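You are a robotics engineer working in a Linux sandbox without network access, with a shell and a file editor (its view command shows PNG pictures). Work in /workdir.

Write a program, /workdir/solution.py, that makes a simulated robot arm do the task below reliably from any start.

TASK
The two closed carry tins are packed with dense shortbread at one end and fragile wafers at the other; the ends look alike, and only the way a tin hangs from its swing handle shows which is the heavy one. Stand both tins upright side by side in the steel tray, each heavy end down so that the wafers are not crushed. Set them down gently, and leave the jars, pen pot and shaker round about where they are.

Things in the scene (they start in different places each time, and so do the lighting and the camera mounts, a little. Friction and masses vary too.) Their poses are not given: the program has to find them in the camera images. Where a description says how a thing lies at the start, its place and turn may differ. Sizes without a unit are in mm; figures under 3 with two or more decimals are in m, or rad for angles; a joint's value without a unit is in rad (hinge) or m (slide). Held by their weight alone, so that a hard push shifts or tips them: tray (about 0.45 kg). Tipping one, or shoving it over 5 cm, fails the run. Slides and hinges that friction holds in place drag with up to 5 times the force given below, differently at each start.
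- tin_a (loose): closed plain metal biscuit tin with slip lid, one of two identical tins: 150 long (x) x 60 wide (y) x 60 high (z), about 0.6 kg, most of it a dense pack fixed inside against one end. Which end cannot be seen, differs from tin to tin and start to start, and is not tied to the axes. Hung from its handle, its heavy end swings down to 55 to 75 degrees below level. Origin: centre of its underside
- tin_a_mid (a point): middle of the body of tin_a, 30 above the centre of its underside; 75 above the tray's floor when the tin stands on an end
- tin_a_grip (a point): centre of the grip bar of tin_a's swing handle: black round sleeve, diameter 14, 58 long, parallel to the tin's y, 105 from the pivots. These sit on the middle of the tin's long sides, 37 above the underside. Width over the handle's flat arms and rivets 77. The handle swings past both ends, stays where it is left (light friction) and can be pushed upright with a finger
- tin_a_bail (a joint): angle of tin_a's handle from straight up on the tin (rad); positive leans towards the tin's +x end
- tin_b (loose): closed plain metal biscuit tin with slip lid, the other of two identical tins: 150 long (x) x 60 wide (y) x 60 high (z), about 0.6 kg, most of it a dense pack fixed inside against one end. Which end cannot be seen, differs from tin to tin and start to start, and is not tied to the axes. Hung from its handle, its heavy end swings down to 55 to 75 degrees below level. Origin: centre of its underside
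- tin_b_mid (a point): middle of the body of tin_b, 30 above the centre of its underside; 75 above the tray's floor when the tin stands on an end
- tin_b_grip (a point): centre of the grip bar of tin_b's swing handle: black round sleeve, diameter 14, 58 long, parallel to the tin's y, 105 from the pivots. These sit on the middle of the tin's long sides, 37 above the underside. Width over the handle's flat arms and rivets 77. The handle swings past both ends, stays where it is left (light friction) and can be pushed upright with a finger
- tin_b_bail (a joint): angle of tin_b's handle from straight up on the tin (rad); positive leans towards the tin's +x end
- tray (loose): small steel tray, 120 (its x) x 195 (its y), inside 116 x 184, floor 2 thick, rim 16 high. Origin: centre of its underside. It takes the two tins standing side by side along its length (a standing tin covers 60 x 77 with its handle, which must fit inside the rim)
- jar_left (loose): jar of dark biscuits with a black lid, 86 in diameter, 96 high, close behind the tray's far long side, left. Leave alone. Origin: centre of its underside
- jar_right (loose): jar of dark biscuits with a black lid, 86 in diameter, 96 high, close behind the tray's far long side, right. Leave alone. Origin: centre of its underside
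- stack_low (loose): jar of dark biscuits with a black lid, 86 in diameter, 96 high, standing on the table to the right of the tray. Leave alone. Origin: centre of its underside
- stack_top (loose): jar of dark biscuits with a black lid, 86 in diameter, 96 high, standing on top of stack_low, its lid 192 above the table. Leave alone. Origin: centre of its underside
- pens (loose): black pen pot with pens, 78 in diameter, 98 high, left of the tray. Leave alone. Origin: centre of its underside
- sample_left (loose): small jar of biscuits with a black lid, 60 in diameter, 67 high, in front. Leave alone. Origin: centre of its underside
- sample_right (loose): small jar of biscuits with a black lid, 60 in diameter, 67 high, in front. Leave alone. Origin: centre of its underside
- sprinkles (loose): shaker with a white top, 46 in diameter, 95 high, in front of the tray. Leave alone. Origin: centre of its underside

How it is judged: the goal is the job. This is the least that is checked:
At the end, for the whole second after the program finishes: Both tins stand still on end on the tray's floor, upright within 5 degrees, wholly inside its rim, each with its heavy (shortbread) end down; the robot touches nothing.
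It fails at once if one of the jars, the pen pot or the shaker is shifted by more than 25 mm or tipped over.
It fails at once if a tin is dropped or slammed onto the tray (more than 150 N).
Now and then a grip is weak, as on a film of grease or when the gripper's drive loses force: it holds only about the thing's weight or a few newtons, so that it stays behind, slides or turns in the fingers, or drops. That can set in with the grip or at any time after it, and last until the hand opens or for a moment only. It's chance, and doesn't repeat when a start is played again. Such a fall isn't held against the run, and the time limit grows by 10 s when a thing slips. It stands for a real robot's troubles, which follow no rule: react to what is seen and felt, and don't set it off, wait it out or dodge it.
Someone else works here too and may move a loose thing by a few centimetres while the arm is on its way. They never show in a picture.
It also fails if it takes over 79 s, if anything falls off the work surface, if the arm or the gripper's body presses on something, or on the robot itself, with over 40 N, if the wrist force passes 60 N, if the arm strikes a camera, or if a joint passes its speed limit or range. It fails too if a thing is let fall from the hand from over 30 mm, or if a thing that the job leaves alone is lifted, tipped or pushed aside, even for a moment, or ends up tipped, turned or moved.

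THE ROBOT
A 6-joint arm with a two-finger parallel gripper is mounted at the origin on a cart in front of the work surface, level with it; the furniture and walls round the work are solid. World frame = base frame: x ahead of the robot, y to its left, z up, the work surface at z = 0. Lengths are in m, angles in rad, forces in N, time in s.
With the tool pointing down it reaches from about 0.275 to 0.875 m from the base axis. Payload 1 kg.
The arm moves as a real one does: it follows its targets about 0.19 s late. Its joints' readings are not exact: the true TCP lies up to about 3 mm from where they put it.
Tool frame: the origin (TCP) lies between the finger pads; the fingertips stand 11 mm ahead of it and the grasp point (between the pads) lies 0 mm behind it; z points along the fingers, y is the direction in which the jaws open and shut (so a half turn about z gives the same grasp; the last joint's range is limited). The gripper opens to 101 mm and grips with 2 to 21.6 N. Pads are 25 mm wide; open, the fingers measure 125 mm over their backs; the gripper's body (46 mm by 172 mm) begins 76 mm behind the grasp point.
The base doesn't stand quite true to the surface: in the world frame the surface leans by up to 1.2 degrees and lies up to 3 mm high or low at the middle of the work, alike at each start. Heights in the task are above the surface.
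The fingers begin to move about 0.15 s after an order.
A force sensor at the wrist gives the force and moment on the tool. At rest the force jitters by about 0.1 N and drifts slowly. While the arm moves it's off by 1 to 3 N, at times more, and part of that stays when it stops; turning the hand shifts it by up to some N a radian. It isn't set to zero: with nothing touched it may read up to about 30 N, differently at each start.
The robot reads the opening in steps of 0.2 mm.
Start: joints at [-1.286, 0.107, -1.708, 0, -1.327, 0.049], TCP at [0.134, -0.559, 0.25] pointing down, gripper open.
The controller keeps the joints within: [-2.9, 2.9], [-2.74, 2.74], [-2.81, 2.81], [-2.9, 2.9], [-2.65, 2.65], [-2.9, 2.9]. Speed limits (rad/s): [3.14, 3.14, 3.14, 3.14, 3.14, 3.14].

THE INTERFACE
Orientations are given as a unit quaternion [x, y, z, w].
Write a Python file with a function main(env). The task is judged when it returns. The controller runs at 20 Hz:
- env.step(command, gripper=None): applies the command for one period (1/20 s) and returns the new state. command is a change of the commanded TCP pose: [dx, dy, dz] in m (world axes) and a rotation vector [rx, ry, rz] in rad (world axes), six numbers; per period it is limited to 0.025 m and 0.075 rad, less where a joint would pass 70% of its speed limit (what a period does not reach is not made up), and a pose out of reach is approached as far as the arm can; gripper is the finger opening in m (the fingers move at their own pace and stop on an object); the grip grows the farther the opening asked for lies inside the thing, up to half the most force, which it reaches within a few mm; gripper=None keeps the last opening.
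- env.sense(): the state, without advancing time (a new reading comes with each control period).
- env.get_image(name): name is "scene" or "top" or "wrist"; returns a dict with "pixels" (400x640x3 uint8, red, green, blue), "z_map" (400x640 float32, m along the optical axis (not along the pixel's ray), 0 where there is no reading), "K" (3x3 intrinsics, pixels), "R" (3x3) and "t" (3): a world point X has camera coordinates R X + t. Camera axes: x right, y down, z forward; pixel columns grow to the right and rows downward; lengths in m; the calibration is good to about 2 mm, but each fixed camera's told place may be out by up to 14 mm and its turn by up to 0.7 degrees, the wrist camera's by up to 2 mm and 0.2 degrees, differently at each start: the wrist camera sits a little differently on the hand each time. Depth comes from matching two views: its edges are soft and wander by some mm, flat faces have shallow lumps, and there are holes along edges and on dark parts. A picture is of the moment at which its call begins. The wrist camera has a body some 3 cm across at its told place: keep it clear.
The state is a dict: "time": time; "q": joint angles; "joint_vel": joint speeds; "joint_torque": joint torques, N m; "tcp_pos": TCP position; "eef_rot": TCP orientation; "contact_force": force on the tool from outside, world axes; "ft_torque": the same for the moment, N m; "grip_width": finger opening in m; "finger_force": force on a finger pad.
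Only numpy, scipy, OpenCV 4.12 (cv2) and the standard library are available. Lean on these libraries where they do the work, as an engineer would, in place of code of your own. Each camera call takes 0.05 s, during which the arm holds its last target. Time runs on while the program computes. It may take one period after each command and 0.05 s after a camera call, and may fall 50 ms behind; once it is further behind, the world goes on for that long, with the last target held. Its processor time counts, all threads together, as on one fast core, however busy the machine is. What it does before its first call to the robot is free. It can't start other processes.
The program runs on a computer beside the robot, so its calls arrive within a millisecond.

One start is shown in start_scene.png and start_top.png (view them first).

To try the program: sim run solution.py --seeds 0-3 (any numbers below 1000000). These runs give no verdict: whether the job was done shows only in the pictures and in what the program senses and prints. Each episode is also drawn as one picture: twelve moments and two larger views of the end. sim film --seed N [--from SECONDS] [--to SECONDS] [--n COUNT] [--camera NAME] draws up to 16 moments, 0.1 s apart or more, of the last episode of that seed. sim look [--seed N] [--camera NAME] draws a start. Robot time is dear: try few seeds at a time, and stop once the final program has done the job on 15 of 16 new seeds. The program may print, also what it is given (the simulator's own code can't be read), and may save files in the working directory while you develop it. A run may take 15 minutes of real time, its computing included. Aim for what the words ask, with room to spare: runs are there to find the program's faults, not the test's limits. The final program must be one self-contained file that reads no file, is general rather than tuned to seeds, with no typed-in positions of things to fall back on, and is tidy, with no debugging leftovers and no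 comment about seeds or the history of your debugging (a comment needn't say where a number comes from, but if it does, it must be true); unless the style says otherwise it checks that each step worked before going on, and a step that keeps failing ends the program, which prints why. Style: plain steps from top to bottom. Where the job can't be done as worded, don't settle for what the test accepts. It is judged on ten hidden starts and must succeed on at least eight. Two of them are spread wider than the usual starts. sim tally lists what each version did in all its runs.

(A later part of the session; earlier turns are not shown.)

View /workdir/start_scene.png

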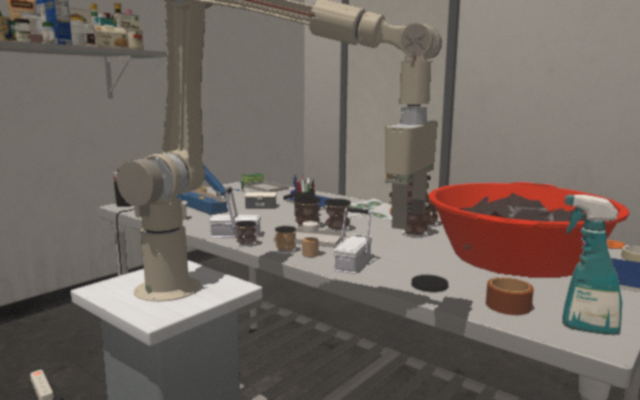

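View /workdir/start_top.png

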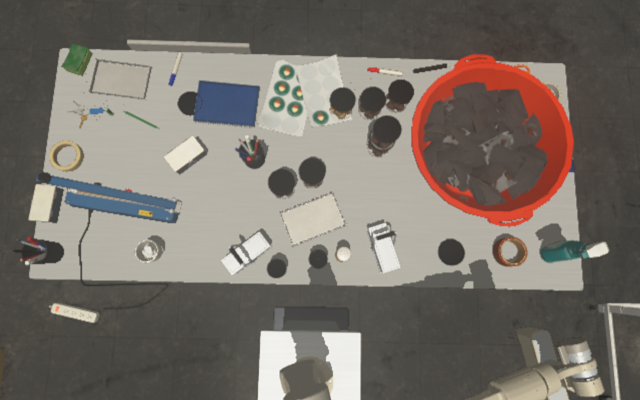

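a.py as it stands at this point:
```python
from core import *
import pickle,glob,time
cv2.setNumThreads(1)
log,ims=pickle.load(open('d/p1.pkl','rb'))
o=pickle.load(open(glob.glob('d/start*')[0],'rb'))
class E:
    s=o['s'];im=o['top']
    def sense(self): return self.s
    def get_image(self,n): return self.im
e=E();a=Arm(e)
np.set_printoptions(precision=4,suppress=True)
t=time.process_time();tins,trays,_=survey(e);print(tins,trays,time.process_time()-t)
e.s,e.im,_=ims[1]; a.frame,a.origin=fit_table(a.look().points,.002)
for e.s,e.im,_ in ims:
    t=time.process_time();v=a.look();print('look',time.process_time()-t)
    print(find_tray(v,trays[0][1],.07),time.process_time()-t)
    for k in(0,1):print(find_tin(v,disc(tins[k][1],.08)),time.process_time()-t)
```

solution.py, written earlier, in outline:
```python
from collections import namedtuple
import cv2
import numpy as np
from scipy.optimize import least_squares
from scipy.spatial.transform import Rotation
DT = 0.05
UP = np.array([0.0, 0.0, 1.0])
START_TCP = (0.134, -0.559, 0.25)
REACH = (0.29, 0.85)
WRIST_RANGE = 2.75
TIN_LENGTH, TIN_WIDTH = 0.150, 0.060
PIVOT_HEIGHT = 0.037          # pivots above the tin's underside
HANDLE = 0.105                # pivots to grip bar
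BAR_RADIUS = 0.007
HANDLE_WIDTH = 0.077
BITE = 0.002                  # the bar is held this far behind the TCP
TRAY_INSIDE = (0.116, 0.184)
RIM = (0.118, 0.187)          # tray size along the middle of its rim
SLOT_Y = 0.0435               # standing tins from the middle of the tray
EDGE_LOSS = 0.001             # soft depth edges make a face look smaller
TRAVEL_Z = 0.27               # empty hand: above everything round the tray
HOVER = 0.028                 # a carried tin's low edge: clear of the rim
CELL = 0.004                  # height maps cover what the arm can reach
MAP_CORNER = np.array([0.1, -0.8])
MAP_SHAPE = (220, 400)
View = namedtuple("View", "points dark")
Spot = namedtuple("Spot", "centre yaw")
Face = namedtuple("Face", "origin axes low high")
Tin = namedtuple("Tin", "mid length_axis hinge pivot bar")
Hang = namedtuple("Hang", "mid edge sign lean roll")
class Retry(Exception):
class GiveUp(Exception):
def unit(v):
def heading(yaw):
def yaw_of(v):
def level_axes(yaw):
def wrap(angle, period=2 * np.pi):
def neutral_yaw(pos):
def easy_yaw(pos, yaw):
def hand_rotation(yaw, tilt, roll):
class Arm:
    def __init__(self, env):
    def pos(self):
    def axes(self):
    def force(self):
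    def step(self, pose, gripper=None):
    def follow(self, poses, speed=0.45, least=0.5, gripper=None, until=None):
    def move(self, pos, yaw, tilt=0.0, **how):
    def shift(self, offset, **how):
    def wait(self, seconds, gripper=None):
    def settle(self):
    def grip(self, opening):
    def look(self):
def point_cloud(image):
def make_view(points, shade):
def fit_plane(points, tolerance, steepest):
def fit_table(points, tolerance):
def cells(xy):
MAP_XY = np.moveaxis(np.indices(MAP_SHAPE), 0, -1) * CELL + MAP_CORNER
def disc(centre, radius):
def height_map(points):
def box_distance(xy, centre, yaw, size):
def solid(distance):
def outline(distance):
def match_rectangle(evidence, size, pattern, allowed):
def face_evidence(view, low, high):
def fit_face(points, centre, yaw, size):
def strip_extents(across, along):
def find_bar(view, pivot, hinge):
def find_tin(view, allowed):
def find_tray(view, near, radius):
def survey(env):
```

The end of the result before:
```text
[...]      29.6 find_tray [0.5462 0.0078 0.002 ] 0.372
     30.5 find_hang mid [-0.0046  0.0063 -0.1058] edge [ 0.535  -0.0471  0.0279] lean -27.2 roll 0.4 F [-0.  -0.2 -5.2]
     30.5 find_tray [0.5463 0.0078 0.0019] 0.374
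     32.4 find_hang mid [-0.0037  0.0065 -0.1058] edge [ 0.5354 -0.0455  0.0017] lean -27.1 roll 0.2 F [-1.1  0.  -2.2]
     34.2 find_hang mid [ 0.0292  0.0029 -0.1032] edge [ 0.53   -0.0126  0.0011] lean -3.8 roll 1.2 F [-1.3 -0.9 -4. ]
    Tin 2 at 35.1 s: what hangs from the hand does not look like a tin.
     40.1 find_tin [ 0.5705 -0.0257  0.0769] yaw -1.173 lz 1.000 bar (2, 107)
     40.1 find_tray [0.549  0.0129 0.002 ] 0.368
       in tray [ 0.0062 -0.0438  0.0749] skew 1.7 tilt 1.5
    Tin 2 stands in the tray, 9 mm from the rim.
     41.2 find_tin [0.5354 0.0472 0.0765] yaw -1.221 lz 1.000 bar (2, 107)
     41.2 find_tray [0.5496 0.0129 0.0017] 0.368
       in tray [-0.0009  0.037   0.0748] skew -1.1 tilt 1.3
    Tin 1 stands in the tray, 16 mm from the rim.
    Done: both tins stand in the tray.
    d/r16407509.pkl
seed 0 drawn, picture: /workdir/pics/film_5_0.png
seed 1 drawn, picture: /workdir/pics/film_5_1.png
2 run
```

View /workdir/pics/film_5_1.png

```bash
cd /workdir; cat > off.py <<'E'
from solution import *
import pickle,viz
np.set_printoptions(precision=4,suppress=True,linewidth=200)
class E:
    def sense(self): return self.s
    def get_image(self,n): return self.im
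def replay(f):
    log,ims=pickle.load(open(f,'rb')); e=E()
    for n,e.s,e.im,fr,o,pose in ims:
        if n!='wrist': continue
        a=Arm(e); a.frame,a.origin,a.pose=fr,o,pose
        yield a,e
E
cat > a.py <<'E'
from off import *
rows=[]
for a,e in replay('d/r16407509.pkl'):
    t=e.s['time']
    if not any(abs(t-x)<.15 for x in(13.7,17.1,30.5,34.2,35.1)): continue
    v=a.look(); L=(v.points-a.pos)@level_axes(a.pose[3]); L=L[(abs(L[:,0])<.06)&(abs(L[:,1])<.1)]
    def pl(x,y,c):
        I=np.zeros((400,400,3),'u1'); u=(200+x*3000).astype(int); w=(200-y*3000).astype(int); m=(u>=0)&(u<400)&(w>=0)&(w<400)
        I[20::30]=50;I[:,20::30]=50;I[200]=110;I[:,200]=110
        I[w[m],u[m]]=cv2.applyColorMap(np.clip(c[m]*255,0,255).astype('u1')[:,None],cv2.COLORMAP_TURBO)[:,0]; return I
    L=L[L[:,2]>-.14]
    rows.append(np.hstack([cv2.resize(e.im['pixels'][120:320,200:420,::-1],None,fx=2,fy=2),pl(L[:,1],L[:,0],1+L[:,2]/.15),pl(L[:,0],L[:,2]+.06,.5+L[:,1]*8),pl(L[:,1],L[:,2]+.06,.5+L[:,0]*10)]))
cv2.imwrite('d/m.png',np.vstack(rows))
E
python3 a.py
```

View /workdir/d/m.png

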